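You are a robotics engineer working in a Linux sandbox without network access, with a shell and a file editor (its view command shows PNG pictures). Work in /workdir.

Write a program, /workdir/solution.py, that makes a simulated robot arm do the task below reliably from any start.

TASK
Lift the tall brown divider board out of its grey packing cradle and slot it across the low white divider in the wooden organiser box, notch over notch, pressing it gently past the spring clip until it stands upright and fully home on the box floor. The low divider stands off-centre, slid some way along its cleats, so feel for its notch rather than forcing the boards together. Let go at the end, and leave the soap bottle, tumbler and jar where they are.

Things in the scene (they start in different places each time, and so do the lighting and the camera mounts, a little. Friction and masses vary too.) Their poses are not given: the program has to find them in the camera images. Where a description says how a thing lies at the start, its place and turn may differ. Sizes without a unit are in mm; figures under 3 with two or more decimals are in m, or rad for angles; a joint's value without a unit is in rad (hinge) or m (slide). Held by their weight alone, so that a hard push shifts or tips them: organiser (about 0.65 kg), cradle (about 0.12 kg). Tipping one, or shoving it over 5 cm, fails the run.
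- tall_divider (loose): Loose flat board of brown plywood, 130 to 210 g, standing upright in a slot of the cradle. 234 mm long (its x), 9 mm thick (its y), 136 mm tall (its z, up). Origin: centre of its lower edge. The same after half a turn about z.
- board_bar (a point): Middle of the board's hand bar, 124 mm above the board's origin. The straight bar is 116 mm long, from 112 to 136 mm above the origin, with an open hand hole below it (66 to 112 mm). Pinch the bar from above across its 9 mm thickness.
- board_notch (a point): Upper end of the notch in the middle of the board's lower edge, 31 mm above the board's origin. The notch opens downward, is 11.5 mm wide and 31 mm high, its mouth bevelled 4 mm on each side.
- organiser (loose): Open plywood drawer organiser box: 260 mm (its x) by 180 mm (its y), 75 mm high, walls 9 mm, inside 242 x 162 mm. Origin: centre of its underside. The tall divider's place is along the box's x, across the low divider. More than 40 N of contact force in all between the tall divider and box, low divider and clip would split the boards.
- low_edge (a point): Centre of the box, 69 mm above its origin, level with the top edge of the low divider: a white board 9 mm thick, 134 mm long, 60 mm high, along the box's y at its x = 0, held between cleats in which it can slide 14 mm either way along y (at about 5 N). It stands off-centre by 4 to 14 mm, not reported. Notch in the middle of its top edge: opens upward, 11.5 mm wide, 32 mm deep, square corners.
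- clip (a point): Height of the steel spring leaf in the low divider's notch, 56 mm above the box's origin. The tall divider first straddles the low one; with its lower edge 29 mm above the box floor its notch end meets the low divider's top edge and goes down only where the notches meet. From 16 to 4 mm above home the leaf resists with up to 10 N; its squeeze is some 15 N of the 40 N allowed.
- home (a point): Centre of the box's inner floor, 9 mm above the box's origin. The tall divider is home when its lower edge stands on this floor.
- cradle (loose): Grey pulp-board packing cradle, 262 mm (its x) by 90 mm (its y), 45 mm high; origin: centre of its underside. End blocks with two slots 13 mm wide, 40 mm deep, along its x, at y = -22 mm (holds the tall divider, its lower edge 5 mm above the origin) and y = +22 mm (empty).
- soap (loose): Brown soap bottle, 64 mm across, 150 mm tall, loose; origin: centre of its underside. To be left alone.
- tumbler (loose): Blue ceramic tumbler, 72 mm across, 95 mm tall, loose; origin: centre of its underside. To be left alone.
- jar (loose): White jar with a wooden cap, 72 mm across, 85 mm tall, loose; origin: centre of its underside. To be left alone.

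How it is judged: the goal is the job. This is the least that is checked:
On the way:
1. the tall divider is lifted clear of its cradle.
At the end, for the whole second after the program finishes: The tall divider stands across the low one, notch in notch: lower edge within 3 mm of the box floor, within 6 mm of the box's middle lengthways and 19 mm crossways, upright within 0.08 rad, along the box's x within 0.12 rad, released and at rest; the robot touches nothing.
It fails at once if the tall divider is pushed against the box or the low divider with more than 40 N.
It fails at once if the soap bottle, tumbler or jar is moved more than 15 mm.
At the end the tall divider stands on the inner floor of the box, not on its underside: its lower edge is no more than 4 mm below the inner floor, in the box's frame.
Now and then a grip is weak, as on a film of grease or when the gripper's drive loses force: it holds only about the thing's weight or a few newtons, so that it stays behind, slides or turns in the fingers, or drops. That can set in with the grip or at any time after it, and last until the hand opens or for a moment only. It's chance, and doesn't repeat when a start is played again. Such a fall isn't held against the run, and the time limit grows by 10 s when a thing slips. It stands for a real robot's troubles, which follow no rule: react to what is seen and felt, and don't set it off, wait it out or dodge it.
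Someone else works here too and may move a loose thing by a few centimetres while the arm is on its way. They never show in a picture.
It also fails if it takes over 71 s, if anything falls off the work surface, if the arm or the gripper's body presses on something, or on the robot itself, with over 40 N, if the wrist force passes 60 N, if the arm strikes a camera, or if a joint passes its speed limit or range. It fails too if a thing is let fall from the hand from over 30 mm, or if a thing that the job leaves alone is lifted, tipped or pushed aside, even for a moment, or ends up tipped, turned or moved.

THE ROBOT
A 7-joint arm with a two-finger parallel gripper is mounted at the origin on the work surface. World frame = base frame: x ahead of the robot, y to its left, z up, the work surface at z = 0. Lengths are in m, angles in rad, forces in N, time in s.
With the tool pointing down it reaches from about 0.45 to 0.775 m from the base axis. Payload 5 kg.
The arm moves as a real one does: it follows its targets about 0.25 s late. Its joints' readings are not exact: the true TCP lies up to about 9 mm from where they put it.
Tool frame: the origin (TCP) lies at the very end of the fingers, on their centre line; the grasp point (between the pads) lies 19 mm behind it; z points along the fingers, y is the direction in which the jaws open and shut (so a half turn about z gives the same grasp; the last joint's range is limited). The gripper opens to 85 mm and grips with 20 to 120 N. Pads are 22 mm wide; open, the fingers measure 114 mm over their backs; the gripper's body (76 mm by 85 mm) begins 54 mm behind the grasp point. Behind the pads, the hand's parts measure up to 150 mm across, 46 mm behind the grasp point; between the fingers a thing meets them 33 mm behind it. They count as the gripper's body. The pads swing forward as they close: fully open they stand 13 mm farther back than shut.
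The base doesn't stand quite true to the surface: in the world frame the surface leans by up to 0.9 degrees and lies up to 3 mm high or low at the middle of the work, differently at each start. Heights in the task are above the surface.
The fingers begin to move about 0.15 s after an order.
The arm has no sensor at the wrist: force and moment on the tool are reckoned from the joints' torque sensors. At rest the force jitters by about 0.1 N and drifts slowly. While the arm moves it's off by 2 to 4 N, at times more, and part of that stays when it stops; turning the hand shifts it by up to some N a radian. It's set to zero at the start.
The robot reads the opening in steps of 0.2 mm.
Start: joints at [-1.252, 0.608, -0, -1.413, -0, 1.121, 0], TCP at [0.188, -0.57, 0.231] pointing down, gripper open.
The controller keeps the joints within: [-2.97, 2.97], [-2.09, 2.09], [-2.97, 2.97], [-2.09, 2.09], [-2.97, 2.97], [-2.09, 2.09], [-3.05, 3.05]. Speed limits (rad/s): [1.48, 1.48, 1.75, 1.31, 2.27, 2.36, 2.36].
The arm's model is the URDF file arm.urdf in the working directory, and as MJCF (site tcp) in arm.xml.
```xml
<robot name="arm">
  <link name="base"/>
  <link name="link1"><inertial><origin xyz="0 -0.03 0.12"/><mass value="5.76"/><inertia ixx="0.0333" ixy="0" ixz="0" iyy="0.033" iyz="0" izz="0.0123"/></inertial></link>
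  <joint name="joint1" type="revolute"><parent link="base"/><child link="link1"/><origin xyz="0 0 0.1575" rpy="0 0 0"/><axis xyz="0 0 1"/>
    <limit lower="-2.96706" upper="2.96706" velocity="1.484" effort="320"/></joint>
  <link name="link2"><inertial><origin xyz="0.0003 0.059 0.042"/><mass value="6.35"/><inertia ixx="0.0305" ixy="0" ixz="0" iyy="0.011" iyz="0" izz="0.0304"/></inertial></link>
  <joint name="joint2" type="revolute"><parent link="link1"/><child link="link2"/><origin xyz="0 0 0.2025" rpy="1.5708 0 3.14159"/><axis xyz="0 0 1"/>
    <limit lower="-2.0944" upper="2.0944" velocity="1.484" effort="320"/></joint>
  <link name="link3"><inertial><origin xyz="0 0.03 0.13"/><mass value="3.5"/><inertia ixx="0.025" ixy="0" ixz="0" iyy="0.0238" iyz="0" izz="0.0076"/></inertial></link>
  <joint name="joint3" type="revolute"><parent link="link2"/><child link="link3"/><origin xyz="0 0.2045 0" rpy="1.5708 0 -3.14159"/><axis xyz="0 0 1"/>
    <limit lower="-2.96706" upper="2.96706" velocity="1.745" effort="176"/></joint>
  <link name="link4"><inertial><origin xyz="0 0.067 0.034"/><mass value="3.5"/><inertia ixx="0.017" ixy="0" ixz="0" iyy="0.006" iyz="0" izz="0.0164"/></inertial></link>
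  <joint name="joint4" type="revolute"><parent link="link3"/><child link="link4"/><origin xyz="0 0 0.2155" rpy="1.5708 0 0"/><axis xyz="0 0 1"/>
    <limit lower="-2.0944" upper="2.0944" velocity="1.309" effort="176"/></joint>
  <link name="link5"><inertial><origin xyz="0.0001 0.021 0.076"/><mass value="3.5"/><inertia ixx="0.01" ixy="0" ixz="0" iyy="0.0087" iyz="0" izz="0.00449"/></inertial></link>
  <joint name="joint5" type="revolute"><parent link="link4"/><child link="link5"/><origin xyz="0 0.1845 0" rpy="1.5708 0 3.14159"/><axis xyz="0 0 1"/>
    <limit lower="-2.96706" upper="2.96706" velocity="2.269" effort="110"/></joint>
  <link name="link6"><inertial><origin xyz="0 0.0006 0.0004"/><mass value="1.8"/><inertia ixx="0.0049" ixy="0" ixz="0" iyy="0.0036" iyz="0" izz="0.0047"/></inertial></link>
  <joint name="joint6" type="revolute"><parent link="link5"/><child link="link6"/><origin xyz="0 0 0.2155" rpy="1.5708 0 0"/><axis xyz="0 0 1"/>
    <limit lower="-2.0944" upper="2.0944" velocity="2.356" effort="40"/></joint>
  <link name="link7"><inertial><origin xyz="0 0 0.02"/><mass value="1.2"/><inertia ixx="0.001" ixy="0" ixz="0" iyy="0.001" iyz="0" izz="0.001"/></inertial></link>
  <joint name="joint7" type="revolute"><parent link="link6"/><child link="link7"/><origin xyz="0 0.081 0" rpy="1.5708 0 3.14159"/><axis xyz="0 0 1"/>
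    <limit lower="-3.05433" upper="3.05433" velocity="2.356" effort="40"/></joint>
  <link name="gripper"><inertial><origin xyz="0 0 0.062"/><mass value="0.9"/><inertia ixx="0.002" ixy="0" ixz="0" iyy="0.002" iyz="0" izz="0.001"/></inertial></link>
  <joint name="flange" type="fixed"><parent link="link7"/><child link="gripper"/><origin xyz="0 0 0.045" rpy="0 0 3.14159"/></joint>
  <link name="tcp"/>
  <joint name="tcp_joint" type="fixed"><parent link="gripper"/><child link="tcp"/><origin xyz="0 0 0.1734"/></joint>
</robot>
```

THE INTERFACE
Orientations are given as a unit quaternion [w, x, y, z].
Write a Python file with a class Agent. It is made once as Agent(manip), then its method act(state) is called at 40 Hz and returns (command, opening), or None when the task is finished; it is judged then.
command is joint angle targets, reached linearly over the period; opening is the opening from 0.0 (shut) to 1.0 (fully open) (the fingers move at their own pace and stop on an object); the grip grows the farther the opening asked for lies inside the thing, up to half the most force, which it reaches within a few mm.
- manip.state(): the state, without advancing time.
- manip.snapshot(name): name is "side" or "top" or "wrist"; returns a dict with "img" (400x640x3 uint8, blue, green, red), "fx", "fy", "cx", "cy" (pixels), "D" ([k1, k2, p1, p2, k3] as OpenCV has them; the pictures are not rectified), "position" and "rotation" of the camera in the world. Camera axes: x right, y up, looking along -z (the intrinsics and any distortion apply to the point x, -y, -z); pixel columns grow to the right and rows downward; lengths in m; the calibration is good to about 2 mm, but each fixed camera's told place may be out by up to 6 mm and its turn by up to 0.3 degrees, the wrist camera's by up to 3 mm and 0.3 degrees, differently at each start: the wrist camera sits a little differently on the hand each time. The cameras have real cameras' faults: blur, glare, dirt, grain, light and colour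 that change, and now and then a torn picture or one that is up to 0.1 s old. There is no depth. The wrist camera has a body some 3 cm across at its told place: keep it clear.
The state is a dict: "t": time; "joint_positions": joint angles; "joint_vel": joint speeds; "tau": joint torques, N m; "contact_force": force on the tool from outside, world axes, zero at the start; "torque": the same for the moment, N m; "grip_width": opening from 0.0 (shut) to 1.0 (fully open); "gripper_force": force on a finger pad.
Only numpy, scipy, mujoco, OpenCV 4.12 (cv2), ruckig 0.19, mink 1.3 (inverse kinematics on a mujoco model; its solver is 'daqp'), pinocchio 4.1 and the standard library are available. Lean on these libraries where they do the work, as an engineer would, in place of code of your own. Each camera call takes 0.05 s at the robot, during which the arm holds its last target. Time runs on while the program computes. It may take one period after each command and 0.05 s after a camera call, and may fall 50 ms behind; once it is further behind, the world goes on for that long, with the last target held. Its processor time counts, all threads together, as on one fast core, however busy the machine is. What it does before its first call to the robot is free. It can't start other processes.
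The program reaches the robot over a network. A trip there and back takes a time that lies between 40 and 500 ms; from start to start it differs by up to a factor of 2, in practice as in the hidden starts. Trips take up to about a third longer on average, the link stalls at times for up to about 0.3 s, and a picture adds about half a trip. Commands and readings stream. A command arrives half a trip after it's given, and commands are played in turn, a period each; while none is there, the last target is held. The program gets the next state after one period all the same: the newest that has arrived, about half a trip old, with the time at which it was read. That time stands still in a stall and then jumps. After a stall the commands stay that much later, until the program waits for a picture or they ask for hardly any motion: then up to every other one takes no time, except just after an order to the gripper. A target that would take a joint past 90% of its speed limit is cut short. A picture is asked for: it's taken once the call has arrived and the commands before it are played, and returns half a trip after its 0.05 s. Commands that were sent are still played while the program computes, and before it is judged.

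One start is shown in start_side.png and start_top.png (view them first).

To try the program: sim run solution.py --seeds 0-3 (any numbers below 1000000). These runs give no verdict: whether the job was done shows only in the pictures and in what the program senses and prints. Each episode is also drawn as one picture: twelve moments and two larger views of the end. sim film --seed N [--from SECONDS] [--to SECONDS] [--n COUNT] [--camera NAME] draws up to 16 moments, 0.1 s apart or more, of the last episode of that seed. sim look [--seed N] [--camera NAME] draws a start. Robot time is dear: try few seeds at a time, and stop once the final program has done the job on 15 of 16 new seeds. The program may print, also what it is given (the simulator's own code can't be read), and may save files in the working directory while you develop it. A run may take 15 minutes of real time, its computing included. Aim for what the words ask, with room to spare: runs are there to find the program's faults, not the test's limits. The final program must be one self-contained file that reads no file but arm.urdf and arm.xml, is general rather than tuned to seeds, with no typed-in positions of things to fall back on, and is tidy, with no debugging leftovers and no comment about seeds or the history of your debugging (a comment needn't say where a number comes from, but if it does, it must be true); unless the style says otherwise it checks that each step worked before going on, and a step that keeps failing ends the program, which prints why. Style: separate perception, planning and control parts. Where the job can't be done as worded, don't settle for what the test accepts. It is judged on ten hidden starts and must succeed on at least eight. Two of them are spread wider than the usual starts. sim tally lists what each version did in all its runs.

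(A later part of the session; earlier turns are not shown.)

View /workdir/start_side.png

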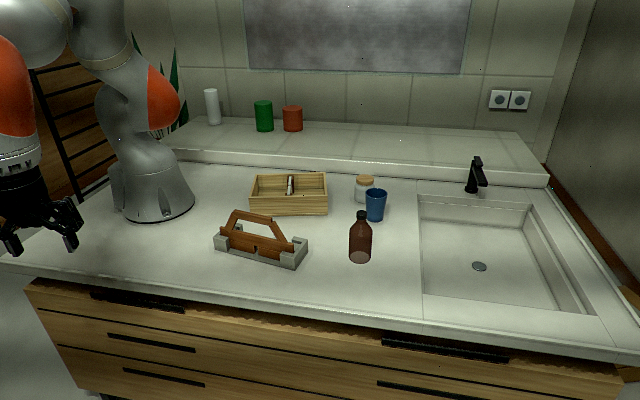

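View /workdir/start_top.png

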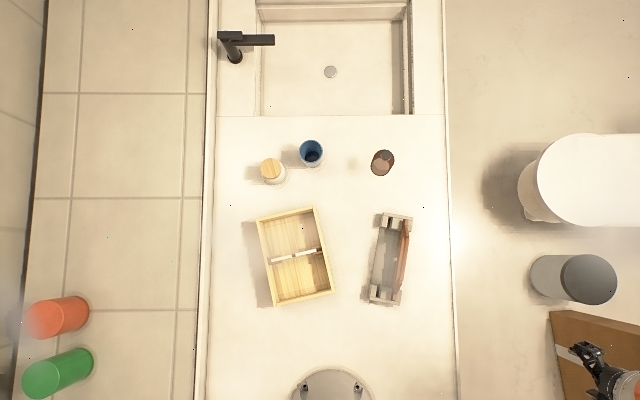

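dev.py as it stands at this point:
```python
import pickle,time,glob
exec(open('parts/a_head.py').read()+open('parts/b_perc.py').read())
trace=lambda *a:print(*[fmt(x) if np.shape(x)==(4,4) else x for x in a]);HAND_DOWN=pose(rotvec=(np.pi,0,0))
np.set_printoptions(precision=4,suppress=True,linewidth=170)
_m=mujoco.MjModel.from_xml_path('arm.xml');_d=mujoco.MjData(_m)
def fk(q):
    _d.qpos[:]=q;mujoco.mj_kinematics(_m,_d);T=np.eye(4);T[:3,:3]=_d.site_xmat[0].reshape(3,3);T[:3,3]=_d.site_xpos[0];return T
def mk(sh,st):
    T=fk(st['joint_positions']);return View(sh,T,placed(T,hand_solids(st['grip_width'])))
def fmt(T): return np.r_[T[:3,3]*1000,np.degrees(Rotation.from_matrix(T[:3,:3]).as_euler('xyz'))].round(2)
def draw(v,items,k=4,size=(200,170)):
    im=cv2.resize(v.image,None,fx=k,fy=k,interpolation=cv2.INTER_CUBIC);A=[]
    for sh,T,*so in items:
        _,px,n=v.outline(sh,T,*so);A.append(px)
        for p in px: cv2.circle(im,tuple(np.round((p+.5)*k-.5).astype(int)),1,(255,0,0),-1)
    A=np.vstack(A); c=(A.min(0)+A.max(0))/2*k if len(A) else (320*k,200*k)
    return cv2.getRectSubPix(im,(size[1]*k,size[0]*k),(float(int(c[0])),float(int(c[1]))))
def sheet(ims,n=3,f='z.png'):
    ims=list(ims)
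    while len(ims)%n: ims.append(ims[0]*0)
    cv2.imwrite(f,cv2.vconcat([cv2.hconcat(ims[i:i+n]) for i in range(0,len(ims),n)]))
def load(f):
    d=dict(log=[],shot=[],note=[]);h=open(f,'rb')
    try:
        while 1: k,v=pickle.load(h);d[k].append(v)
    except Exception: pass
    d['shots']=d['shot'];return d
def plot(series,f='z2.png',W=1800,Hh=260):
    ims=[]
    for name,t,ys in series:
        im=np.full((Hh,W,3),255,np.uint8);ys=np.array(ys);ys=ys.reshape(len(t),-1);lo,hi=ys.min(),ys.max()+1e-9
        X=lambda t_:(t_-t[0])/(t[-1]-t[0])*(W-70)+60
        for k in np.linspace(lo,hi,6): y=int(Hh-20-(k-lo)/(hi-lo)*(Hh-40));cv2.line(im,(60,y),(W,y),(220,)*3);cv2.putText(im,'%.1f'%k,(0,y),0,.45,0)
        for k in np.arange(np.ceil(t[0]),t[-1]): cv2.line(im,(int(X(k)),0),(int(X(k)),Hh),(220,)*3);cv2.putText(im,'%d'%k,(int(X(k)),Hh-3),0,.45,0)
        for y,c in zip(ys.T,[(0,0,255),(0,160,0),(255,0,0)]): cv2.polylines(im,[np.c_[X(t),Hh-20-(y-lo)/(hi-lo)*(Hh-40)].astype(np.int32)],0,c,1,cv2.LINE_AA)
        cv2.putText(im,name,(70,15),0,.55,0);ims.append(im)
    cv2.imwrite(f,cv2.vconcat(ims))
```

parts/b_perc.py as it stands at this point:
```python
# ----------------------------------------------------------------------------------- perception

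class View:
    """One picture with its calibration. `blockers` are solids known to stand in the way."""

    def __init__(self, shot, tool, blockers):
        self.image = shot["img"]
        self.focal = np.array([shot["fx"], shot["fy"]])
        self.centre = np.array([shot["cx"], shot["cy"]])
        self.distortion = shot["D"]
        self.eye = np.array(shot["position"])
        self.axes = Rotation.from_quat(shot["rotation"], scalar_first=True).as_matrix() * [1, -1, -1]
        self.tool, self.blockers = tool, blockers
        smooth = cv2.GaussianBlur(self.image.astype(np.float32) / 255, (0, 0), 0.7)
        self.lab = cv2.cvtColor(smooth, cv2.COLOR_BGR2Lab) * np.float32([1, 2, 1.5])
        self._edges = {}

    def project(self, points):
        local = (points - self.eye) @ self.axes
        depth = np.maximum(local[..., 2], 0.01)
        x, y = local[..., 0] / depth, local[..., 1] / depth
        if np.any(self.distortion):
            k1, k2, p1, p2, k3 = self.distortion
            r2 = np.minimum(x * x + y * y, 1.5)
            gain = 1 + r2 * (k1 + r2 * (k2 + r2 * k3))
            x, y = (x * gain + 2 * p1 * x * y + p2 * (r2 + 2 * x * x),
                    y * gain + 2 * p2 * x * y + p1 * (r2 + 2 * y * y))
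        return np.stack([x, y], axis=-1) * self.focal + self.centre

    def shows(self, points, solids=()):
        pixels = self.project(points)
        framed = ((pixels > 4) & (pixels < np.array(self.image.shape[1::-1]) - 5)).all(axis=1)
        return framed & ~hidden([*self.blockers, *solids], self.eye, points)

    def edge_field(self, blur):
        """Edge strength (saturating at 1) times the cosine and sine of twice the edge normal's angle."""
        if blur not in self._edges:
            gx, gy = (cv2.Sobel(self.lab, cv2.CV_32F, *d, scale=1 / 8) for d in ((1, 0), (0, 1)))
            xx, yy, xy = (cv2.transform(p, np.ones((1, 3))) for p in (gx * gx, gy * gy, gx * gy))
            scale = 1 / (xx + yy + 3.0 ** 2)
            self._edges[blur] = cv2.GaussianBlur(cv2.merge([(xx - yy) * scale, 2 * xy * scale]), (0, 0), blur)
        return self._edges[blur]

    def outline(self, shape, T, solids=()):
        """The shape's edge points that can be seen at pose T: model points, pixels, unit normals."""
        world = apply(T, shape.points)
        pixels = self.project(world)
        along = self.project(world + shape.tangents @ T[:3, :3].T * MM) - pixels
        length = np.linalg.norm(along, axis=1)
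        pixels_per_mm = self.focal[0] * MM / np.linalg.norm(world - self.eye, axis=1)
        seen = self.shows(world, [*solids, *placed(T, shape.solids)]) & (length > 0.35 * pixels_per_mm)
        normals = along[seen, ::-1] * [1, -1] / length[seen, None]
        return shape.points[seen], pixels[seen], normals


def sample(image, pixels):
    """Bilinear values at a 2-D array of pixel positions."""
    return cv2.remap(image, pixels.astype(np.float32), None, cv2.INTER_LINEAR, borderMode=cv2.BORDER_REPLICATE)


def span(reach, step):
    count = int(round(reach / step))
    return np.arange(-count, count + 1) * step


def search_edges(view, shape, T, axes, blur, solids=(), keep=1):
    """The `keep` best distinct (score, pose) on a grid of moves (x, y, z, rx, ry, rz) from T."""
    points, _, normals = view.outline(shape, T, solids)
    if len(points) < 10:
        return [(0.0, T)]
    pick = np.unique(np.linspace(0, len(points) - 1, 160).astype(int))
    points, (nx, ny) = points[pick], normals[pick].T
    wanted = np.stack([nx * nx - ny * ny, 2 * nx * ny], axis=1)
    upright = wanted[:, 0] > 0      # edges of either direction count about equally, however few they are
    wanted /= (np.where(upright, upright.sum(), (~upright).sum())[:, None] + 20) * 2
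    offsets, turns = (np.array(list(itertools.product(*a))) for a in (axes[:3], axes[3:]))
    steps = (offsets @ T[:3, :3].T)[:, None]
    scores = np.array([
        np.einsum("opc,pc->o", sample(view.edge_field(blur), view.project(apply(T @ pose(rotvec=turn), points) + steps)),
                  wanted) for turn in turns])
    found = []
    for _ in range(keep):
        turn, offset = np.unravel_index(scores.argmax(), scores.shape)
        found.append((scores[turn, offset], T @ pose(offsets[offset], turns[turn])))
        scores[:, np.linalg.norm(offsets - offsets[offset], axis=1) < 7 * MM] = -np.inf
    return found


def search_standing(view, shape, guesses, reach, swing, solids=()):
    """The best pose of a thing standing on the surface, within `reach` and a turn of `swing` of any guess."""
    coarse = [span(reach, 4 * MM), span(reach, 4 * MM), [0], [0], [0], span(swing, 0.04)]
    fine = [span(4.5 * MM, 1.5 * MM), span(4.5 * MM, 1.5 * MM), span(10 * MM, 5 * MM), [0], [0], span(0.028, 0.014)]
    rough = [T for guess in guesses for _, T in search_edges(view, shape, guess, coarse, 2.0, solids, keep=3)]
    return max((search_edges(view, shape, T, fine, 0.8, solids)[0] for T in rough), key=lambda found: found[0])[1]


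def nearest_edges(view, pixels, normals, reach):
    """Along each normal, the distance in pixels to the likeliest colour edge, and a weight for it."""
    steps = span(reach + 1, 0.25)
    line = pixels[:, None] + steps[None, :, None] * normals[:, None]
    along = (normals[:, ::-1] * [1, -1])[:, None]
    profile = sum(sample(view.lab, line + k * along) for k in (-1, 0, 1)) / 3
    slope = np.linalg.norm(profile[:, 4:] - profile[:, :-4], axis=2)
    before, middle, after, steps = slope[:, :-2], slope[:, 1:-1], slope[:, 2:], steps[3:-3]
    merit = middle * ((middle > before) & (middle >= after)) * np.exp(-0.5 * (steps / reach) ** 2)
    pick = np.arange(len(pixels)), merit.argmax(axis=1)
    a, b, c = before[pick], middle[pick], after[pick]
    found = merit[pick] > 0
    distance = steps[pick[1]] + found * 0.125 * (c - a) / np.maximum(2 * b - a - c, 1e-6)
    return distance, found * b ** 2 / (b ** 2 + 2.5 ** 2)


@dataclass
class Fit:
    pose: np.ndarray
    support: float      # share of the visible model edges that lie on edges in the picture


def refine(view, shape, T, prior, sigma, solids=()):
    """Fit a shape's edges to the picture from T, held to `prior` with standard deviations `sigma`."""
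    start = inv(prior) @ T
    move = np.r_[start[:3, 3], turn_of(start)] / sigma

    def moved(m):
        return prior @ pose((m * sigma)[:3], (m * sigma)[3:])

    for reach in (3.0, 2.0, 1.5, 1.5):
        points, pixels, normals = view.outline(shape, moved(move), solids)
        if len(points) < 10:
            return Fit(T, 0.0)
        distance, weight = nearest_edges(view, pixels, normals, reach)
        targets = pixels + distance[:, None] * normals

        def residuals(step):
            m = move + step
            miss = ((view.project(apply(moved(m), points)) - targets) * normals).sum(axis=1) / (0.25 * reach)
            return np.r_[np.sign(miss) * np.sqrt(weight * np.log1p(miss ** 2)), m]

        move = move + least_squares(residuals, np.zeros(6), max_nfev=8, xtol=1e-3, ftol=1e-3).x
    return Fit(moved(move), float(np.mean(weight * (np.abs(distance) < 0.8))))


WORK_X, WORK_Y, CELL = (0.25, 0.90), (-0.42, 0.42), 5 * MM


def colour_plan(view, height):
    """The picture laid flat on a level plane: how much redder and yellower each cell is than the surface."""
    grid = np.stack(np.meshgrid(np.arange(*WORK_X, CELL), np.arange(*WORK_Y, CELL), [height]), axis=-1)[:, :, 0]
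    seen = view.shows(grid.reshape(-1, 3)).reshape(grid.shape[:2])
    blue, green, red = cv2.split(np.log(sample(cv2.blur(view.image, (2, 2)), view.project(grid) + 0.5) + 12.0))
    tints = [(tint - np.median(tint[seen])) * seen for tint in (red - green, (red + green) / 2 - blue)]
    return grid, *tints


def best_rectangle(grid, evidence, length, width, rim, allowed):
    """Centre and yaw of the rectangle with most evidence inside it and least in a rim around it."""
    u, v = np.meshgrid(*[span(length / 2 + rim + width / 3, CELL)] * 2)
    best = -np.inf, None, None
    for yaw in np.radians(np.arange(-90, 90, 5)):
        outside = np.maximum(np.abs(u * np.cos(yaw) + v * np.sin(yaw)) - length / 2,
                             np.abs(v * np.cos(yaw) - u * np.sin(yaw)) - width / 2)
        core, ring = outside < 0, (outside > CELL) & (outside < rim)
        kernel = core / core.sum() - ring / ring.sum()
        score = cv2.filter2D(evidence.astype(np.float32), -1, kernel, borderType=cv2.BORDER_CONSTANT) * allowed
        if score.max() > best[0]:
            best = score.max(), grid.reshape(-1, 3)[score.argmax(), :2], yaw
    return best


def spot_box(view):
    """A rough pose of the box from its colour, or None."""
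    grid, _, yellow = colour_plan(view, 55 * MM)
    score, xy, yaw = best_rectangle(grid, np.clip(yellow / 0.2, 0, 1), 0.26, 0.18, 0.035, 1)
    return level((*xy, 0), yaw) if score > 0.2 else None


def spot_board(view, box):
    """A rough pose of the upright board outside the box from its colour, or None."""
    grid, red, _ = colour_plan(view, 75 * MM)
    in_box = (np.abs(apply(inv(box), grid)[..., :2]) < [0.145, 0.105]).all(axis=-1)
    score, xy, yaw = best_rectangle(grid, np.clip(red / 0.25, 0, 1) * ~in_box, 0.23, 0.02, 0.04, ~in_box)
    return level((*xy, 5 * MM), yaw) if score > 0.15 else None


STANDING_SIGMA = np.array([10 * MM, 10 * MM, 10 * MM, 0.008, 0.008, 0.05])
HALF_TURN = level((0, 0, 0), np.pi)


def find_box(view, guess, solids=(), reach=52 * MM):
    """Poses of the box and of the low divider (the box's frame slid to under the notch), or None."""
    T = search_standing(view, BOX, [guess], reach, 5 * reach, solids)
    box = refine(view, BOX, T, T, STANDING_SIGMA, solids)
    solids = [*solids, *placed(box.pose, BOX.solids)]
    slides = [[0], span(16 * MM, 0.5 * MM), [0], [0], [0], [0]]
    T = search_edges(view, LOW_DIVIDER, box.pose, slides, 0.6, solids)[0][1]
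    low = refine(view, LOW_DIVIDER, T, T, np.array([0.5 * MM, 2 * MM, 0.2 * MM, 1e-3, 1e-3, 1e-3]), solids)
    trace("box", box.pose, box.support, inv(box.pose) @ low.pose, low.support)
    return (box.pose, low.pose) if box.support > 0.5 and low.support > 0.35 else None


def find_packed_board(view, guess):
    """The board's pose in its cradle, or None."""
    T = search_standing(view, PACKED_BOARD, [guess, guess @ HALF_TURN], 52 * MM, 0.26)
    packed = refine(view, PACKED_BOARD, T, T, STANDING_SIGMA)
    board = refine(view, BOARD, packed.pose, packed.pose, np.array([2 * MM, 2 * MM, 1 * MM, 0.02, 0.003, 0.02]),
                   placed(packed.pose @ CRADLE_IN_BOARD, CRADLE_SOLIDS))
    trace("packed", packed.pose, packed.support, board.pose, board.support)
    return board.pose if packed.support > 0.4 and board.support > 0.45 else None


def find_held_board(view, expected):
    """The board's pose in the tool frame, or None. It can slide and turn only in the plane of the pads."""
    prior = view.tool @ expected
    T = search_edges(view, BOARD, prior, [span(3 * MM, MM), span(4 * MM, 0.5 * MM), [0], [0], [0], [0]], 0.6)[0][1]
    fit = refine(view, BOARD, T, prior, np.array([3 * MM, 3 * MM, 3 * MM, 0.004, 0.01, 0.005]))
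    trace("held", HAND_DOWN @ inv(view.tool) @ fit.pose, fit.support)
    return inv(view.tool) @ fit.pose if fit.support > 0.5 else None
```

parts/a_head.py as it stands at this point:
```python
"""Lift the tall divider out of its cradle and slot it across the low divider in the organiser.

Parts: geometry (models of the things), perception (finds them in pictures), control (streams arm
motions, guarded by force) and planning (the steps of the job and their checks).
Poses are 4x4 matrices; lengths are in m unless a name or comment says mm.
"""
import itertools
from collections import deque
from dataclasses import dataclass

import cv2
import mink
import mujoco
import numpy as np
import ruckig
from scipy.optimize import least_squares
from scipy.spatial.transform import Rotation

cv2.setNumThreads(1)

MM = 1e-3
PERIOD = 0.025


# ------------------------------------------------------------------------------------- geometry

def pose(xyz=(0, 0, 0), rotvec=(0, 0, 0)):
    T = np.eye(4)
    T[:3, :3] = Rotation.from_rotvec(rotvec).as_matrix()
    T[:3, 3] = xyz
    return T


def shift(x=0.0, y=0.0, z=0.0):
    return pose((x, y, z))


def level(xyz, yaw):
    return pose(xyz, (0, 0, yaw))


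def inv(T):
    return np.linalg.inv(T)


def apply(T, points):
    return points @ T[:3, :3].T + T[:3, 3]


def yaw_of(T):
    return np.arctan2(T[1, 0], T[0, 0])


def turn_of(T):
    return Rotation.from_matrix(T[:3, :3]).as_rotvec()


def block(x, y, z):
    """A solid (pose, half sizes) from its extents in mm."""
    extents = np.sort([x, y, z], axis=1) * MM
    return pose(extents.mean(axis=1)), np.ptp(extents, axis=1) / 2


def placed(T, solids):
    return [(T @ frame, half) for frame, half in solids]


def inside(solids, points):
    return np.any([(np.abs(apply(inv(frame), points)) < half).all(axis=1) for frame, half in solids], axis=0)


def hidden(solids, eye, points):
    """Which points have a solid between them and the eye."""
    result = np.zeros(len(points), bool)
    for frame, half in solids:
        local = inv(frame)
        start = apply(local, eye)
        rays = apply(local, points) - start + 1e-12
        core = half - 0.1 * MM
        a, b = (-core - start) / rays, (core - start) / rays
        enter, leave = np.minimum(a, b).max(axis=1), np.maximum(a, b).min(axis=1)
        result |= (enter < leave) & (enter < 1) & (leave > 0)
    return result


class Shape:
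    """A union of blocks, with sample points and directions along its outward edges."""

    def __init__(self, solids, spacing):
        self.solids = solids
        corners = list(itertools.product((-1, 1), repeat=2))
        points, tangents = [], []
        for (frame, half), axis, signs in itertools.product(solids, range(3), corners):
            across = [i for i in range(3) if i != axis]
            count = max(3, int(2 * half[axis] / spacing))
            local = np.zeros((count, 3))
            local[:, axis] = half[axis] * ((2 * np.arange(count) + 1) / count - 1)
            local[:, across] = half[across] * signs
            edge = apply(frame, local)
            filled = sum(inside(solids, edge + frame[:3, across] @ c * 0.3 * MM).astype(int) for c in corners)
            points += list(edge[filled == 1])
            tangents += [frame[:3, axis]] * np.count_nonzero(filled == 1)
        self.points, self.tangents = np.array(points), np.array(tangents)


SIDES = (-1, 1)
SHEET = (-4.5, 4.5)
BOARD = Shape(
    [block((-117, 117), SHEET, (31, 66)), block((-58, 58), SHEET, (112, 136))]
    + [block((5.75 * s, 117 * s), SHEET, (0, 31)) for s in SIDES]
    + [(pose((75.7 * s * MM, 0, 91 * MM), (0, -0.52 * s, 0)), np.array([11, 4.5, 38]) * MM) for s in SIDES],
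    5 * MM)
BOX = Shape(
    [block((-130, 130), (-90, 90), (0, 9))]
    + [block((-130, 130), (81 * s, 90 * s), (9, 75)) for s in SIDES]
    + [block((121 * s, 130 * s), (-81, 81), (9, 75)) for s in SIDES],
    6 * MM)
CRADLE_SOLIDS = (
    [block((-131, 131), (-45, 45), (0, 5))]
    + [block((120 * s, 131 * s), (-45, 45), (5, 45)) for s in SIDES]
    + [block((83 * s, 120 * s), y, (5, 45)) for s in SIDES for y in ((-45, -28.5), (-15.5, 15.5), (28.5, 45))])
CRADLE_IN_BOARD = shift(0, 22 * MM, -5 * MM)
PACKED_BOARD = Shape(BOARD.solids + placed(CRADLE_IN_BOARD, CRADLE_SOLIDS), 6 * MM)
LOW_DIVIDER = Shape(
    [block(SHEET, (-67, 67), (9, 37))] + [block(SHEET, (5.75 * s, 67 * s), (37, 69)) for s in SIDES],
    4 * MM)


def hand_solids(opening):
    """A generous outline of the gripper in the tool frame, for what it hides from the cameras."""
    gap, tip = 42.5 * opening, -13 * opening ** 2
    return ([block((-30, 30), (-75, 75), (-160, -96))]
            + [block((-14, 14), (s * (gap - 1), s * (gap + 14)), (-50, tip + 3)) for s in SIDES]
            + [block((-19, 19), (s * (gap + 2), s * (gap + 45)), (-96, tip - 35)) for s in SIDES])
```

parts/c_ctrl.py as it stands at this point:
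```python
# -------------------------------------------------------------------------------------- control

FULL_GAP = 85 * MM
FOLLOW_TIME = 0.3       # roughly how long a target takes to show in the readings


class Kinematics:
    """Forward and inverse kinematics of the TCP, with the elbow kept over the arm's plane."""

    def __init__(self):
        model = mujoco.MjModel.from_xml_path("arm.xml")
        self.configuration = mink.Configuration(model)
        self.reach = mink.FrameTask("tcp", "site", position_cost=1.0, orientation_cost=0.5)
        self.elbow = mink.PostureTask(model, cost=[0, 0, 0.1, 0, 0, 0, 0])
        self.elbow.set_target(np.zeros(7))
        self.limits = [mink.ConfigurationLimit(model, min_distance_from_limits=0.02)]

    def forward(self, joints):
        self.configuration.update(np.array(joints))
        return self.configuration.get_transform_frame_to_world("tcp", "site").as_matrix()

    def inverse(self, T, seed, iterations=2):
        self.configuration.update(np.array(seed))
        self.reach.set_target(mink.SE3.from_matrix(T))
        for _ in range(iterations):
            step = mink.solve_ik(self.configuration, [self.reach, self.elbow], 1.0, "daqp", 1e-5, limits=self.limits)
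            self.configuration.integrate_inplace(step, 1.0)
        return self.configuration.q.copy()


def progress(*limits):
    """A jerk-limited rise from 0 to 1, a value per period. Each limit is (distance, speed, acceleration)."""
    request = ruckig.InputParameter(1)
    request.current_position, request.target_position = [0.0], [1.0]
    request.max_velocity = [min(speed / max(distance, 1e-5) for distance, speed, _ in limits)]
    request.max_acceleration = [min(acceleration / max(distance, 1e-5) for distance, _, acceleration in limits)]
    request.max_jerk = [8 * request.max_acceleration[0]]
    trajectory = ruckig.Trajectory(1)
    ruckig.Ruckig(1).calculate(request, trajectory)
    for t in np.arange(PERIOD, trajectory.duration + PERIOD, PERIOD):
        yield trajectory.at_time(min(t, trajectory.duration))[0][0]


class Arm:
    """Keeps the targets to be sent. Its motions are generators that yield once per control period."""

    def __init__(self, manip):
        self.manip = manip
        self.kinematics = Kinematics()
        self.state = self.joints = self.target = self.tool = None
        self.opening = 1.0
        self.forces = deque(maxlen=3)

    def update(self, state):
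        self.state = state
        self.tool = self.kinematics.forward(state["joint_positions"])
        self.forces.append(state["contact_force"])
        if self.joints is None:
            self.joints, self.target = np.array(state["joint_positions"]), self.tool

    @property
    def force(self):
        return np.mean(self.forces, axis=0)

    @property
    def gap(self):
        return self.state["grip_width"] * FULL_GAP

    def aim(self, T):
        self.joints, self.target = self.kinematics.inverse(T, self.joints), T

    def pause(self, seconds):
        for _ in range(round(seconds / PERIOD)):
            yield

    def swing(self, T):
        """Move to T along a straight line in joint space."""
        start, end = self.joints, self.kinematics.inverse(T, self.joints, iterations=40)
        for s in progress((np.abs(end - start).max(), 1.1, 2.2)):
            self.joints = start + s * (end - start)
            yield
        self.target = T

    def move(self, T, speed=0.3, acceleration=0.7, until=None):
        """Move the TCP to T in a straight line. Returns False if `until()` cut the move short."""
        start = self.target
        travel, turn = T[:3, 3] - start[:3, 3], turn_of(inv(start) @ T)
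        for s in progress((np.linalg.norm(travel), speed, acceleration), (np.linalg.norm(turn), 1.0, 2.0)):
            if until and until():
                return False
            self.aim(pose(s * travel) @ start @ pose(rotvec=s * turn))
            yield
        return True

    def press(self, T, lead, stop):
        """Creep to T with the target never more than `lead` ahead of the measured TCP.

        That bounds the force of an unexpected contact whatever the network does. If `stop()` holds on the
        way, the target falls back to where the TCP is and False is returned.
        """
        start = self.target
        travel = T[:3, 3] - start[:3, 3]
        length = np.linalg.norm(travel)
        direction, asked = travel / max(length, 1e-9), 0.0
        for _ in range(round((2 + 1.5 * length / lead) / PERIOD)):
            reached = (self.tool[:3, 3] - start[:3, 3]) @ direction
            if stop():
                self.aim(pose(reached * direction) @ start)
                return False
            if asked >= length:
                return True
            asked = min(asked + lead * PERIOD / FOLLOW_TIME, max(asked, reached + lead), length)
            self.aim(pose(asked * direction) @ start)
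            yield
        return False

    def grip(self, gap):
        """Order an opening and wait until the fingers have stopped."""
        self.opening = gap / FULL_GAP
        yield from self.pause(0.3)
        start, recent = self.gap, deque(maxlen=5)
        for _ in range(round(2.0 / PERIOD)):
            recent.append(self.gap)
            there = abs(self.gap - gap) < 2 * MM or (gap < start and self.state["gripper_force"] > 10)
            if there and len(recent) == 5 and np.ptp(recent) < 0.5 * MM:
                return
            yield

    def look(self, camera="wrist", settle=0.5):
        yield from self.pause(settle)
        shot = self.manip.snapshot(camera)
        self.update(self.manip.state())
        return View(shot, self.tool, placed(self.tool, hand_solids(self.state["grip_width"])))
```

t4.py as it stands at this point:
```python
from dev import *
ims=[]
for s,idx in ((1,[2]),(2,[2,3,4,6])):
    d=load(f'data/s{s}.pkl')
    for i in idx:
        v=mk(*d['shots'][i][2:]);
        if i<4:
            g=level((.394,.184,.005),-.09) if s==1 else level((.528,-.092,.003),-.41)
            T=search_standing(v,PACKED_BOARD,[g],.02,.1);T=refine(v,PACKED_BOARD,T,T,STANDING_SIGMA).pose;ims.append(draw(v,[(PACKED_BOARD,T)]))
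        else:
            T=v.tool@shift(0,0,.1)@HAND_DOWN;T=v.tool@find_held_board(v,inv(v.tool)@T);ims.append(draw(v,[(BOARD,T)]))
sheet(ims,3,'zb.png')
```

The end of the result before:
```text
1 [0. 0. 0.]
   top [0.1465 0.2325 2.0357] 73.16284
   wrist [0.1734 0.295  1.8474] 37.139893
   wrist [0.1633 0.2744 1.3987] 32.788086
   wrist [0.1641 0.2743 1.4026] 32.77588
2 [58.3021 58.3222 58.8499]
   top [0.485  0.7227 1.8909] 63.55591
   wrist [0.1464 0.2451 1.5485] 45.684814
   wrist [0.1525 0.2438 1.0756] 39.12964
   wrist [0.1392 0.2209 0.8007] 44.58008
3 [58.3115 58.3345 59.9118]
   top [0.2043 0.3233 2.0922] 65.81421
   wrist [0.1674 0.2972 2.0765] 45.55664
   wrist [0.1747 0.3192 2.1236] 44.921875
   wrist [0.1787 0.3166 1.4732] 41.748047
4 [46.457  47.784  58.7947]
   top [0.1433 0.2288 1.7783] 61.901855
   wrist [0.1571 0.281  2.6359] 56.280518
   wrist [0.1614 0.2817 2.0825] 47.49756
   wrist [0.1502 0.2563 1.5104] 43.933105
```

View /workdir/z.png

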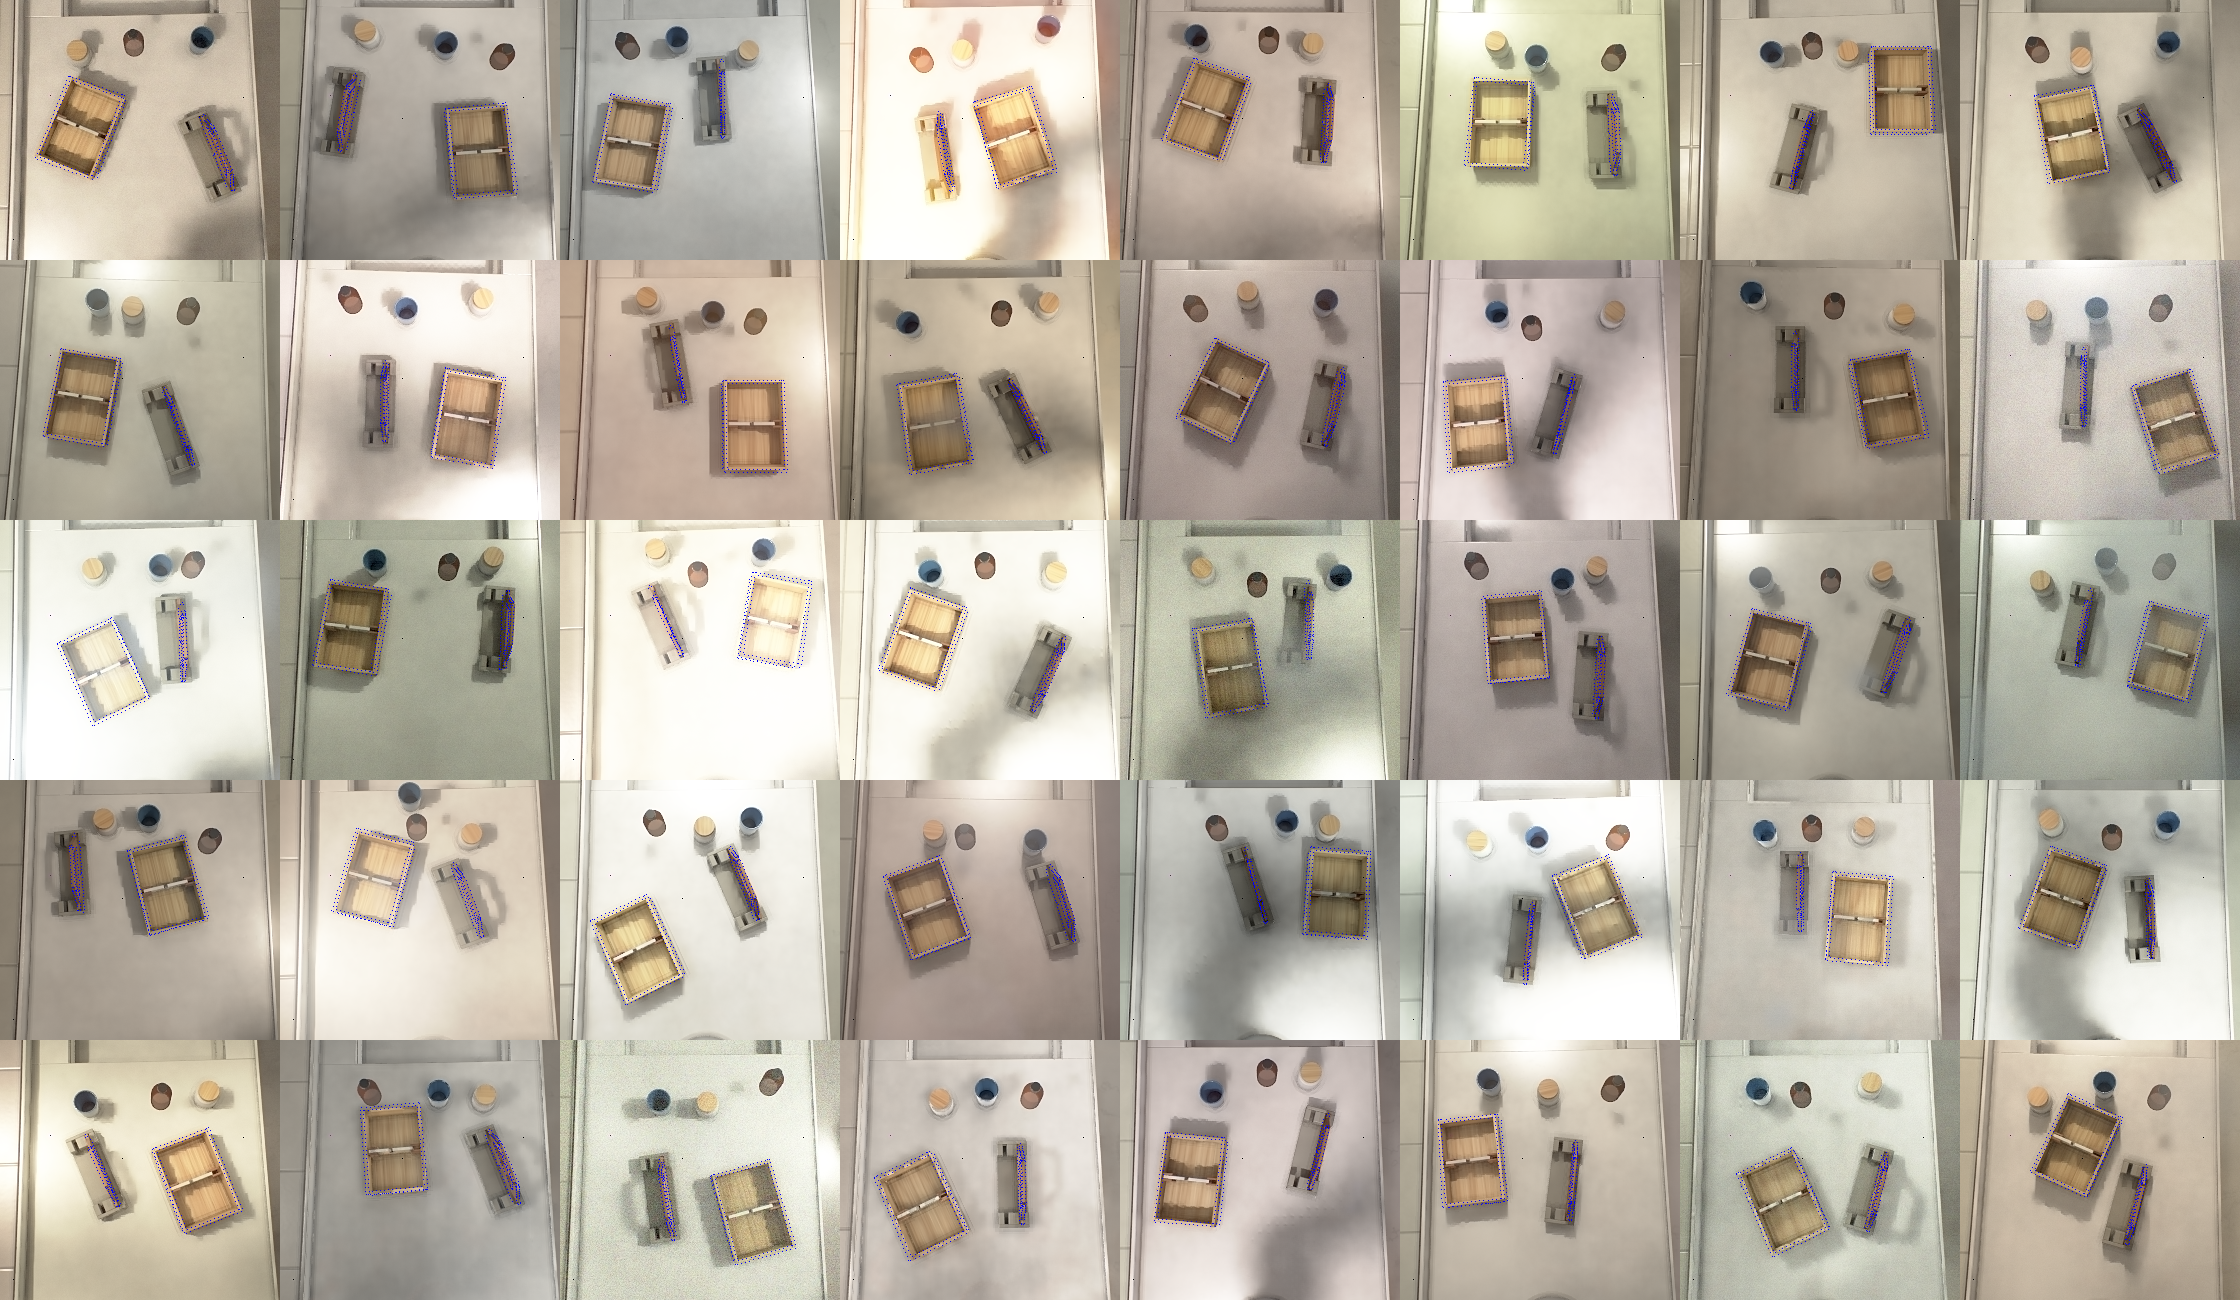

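```bash
cd /workdir; python - <<'E'
b=open('parts/b_perc.py').read()
b=b.replace('''        self._edges = {}
''','''        self.slopes = [cv2.Sobel(self.lab, cv2.CV_32F, *d, scale=1 / 8) for d in ((1, 0), (0, 1))]
        # The colour slope at which an edge counts half, set by the picture's own contrast.
        self.faint = float(np.clip(np.percentile(np.linalg.norm(self.slopes[0][:230:3], axis=2), 90), 1.0, 2.5))
        self._edges = {}
''').replace("gx, gy = (cv2.Sobel(self.lab, cv2.CV_32F, *d, scale=1 / 8) for d in ((1, 0), (0, 1)))","gx, gy = self.slopes").replace("3.0 ** 2","(1.2 * self.faint) ** 2").replace("2.5 ** 2","view.faint ** 2")
i=b.index('def find_packed_board')
b=b[:i]+'''def looks_brown(view, T):
    """Whether the picture is redder than usual where the top of the board's bar would be."""
    top = apply(T, np.linspace((-50 * MM, 0, 136 * MM), (50 * MM, 0, 136 * MM), 21))
    top = top[view.shows(top)]
    if len(top) < 5:
        return False
    redness = np.median(sample(view.lab, view.project(top)[None])[0, :, 1]) - np.median(view.lab[:230:3, ::3, 1])
    trace("red", redness)
    return redness > 8


def find_packed_board(view, guess):
    """The board's pose in its cradle, or None."""
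    T = search_standing(view, PACKED_BOARD, [guess, guess @ HALF_TURN], 52 * MM, 0.26)
    packed = refine(view, PACKED_BOARD, T, T, STANDING_SIGMA)
    board = refine(view, BOARD, packed.pose, packed.pose, np.array([2 * MM, 2 * MM, 1 * MM, 0.02, 0.003, 0.02]),
                   placed(packed.pose @ CRADLE_IN_BOARD, CRADLE_SOLIDS))
    trace("packed", packed.pose, packed.support, board.pose, board.support)
    return board.pose if packed.support > 0.35 and board.support > 0.35 and looks_brown(view, board.pose) else None


def has_slid(before, after):
    """Whether two poses of the held board differ in the plane of the pads by more than the fit's scatter."""
    change = inv(before @ BAR) @ after @ BAR
    return abs(change[0, 3]) > 2 * MM or abs(change[2, 3]) > 2.5 * MM or abs(turn_of(change)[1]) > 0.02


def find_held_board(view, expected, least_support=0.0):
    """A fit of the board in the tool frame. It can slide and turn only in the plane of the pads."""
    def fit_near(T, axes):
        T = search_edges(view, BOARD, T, axes, 0.6)[0][1]
        return refine(view, BOARD, T, T, np.array([3 * MM, 3 * MM, 4 * MM, 0.004, 0.01, 0.005]))

    prior = view.tool @ expected
    fit = fit_near(prior, [span(2 * MM, 0.5 * MM), span(4 * MM, 0.5 * MM), [0], [0], [0], [0]])
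    if least_support and (fit.support < least_support or has_slid(prior, fit.pose)):
        slid = [fit_near(prior @ BAR @ pose(rotvec=(0, pitch, 0)) @ inv(BAR),
                         [span(12 * MM, MM), [0], np.arange(-30, 17, 2) * MM, [0], span(0.02, 0.01), [0]])
                for pitch in span(0.1, 0.05)]
        fit = max([fit, *slid], key=lambda f: f.support)
    trace("held", HAND_DOWN @ inv(view.tool) @ fit.pose, fit.support)
    return Fit(inv(view.tool) @ fit.pose, fit.support)


'''
b=b.replace("box.support > 0.5 and low.support > 0.35","box.support > 0.45 and low.support > 0.35")
open('parts/b_perc.py','w').write(b)
a=open('parts/a_head.py').read()
a=a.replace("BOX = Shape(","BAR = shift(z=124 * MM)     # the middle of the hand bar in the board's frame\nBOX = Shape(")
open('parts/a_head.py','w').write(a)
c=open('parts/c_ctrl.py').read()
i=c.index('        direction, asked =');j=c.index('    def grip')
c=c[:i]+'''        direction, asked = travel / max(length, 1e-9), 0.0
        history = deque(maxlen=round(2.0 / PERIOD))
        while True:
            reached = (self.tool[:3, 3] - start[:3, 3]) @ direction
            history.append(reached)
            stalled = len(history) == history.maxlen and reached - history[0] < 0.15 * MM
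            if stop() or stalled:
                self.aim(pose(reached * direction) @ start)
                return False
            if asked >= length:
                return True
            asked = min(asked + lead * PERIOD / FOLLOW_TIME, max(asked, reached + lead), length)
            self.aim(pose(asked * direction) @ start)
            yield

'''+c[j:]
c=c.replace("If `stop()` holds on the\n        way, the target","If `stop()` holds on the\n        way or the arm stalls, the target")
open('parts/c_ctrl.py','w').write(c)
E
cat > t6.py <<'E'
from dev import *
for s,idx in ((2,(4,5,6)),(3,(4,5,6,7)),(4,(4,5,6,7))):
    d=load(f'data/s{s}.pkl');V=[mk(*d['shots'][i][2:]) for i in idx];print(s)
    r=find_held_board(V[0],shift(0,0,.1)@HAND_DOWN)
    for v in V[1:]:
        t=time.process_time();f=find_held_board(v,r.pose,.85*r.support);print('    ',has_slid(r.pose,f.pose),time.process_time()-t)
        find_held_board(v,r.pose,.99)
for s,i,g in ((1,2,(.394,.184,-.09)),(2,2,(.528,-.092,-.41)),(2,3,(.528,-.092,-.41)),(2,-1,(.528,-.092,-.41)),(4,-1,(.524,-.085,-.3)),(4,2,(.524,-.085,-.3))):
    print(find_packed_board(mk(*load(f'data/s{s}.pkl')['shots'][i][2:]),level((g[0],g[1],.005),g[2])) is not None)
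E
python t6.py
```

```text
2
held [   0.58    0.8  -104.31    0.04   -0.36   -0.15] 0.8875009417533875
held [   1.8     0.43 -105.05   -0.13   -0.91   -0.35] 0.8816862106323242
     False 0.019474022000000035
held [   1.8     0.43 -105.05   -0.13   -0.91   -0.35] 0.8816862106323242
held [   1.27    0.62 -106.31   -0.03   -0.76   -0.31] 0.9362315535545349
     False 0.020176073000000017
held [   1.27    0.62 -106.31   -0.03   -0.76   -0.31] 0.9362315535545349
3
held [  -0.24    0.96 -103.46   -0.07   -0.59   -0.08] 0.831125020980835
held [  -0.4     1.31 -102.11    0.13   -0.83    0.02] 0.7917619347572327
     False 0.019205861999999962
held [   0.76    1.32 -104.74    0.11   -1.38    0.  ] 0.8187411427497864
held [   0.03    1.59 -104.92    0.12   -0.15   -0.22] 0.8330237865447998
     False 0.020474662999999893
held [   3.8     1.18 -103.13    0.05   -2.64   -0.05] 0.8598594069480896
held [   0.39    0.93 -105.94   -0.16   -0.32   -0.17] 0.8053176403045654
     False 0.02112540400000018
held [   0.57    0.85 -111.14   -0.18    2.14   -0.1 ] 0.8237972855567932
4
held [   0.93    0.95 -100.32    0.     -0.35    0.21] 0.8454303741455078
held [   0.34    0.87 -100.83    0.     -0.13    0.28] 0.9033636450767517
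     False 0.01774162999999973
held [   0.34    0.87 -100.83    0.     -0.13    0.28] 0.9033636450767517
held [   0.41    0.95 -101.08    0.01   -0.15    0.23] 0.8392561078071594
     False 0.015015687
held [   0.49    0.95 -101.3     0.01   -0.19    0.23] 0.8393034934997559
held [  0.56   0.46 -92.52  -0.33  -0.16   0.04] 0.7663772702217102
     True 0.1304622919999998
held [  0.56   0.46 -92.52  -0.33  -0.16   0.04] 0.7663772702217102
packed [393.88 183.73   6.89  -0.34   0.45  -5.18] 0.6361517310142517 [393.6  183.34   7.62  -1.15   0.54  -5.61] 0.5227456092834473
red 12.992004
True
packed [527.98 -91.71   1.99  -0.09   0.42 -23.55] 0.6302815079689026 [528.3  -91.85   0.93  -0.07   0.46 -23.48] 0.7968666553497314
red 14.559326
True
packed [527.39 -91.45   3.35   0.25   0.96 -23.57] 0.7033165097236633 [527.61 -91.37   2.42   0.3    0.85 -23.61] 0.8172436356544495
red 15.71463
True
packed [527.72 -91.68   2.96  -0.21   0.02 -23.71] 0.5618829131126404 [527.74 -90.2    1.88   0.47  -0.04 -23.84] 0.3880139887332916
red 0.7746582
False
packed [523.49 -84.3    4.6   -0.12   0.07 -17.19] 0.5136642456054688 [524.01 -83.8    4.84   0.27   0.02 -17.52] 0.30542075634002686
False
packed [524.43 -84.85   5.37  -0.39   0.6  -17.09] 0.7270973920822144 [524.37 -85.38   3.82  -0.62   0.61 -16.98] 0.9052261710166931
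red 18.96289
True
```

```bash
cd /workdir; python - <<'E'
b=open('parts/b_perc.py').read()
i=b.index('def has_slid');j=b.index('def find_held_board')
b=b[:i]+'''def has_slid(view, before, after):
    """Whether two poses of the held board differ in the plane of the pads by more than a fit's scatter.

    Seen edge-on, the board's depth is vague but the picture rows of its ends are sharp.
    """
    ends = np.array([[117, 0, 66], [58, 0, 136]]) * MM
    rows = [view.project(apply(T, ends))[:, 1] for T in (before, after)]
    trace("rows", rows[1] - rows[0])
    return np.abs(rows[1] - rows[0]).max() > 1.2 or abs((inv(before) @ after)[2, 3]) > 6 * MM


'''+b[j:]
b=b.replace("has_slid(prior, fit.pose)","has_slid(view, prior, fit.pose)").replace("redness > 8","redness > 5")
open('parts/b_perc.py','w').write(b)
E
sed -i 's/has_slid(r.pose,f.pose)/has_slid(v,v.tool@r.pose,v.tool@f.pose)/; /,.99)/d' t6.py; python t6.py | head -44 | uniq
```

```text
2
held [   0.58    0.8  -104.31    0.04   -0.36   -0.15] 0.8875009417533875
rows [-0.9435  0.1145]
held [   1.8     0.43 -105.05   -0.13   -0.91   -0.35] 0.8816862106323242
rows [-0.9435  0.1145]
     False 0.019060212000000076
rows [0.1535 0.2498]
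held [   1.27    0.62 -106.31   -0.03   -0.76   -0.31] 0.9362315535545349
rows [0.1535 0.2498]
     False 0.020923334999999987
3
held [  -0.24    0.96 -103.46   -0.07   -0.59   -0.08] 0.831125020980835
rows [-0.086   1.6315]
held [   0.76    1.32 -104.74    0.11   -1.38    0.  ] 0.8187411427497864
rows [-0.1998  1.5508]
     True 0.13340228399999998
rows [-0.1834 -2.7032]
held [   3.8     1.18 -103.13    0.05   -2.64   -0.05] 0.8598594069480896
rows [-3.9856  2.0442]
     True 0.1303331219999999
rows [-0.1566 -2.7823]
held [   0.57    0.85 -111.14   -0.18    2.14   -0.1 ] 0.8237972855567932
rows [ -0.2794 -14.0835]
     True 0.1390865000000001
4
held [   0.93    0.95 -100.32    0.     -0.35    0.21] 0.8454303741455078
rows [ 0.8477 -0.0046]
held [   0.34    0.87 -100.83    0.     -0.13    0.28] 0.9033636450767517
rows [ 0.8477 -0.0046]
     False 0.01727498000000005
rows [ 0.8779 -0.0462]
held [   0.41    0.95 -101.08    0.01   -0.15    0.23] 0.8392561078071594
rows [ 0.8779 -0.0462]
     False 0.017602970999999856
rows [-2.9488  1.1154]
held [  0.56   0.46 -92.52  -0.33  -0.16   0.04] 0.7663772702217102
rows [-2.9488  1.1154]
     True 0.13202535299999996
packed [393.88 183.73   6.89  -0.34   0.45  -5.18] 0.6361517310142517 [393.6  183.34   7.62  -1.15   0.54  -5.61] 0.5227456092834473
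red 12.992004
True
packed [527.98 -91.71   1.99  -0.09   0.42 -23.55] 0.6302815079689026 [528.3  -91.85   0.93  -0.07   0.46 -23.48] 0.7968666553497314
red 14.559326
True
```

```bash
cd /workdir; cat > t7.py <<'E'
from dev import *
ims=[]
for s,idx in ((2,(4,5,6)),(3,(3,4,5,6,7)),(4,(4,5,6,7))):
    d=load(f'data/s{s}.pkl')
    for i in idx: ims.append(cv2.resize(np.clip(d['shots'][i][2]['img'][62:245,306:334]*1.4,0,255).astype(np.uint8),None,fx=6,fy=6,interpolation=cv2.INTER_CUBIC))
sheet(ims,12)
E
python t7.py
```

View /workdir/z.png

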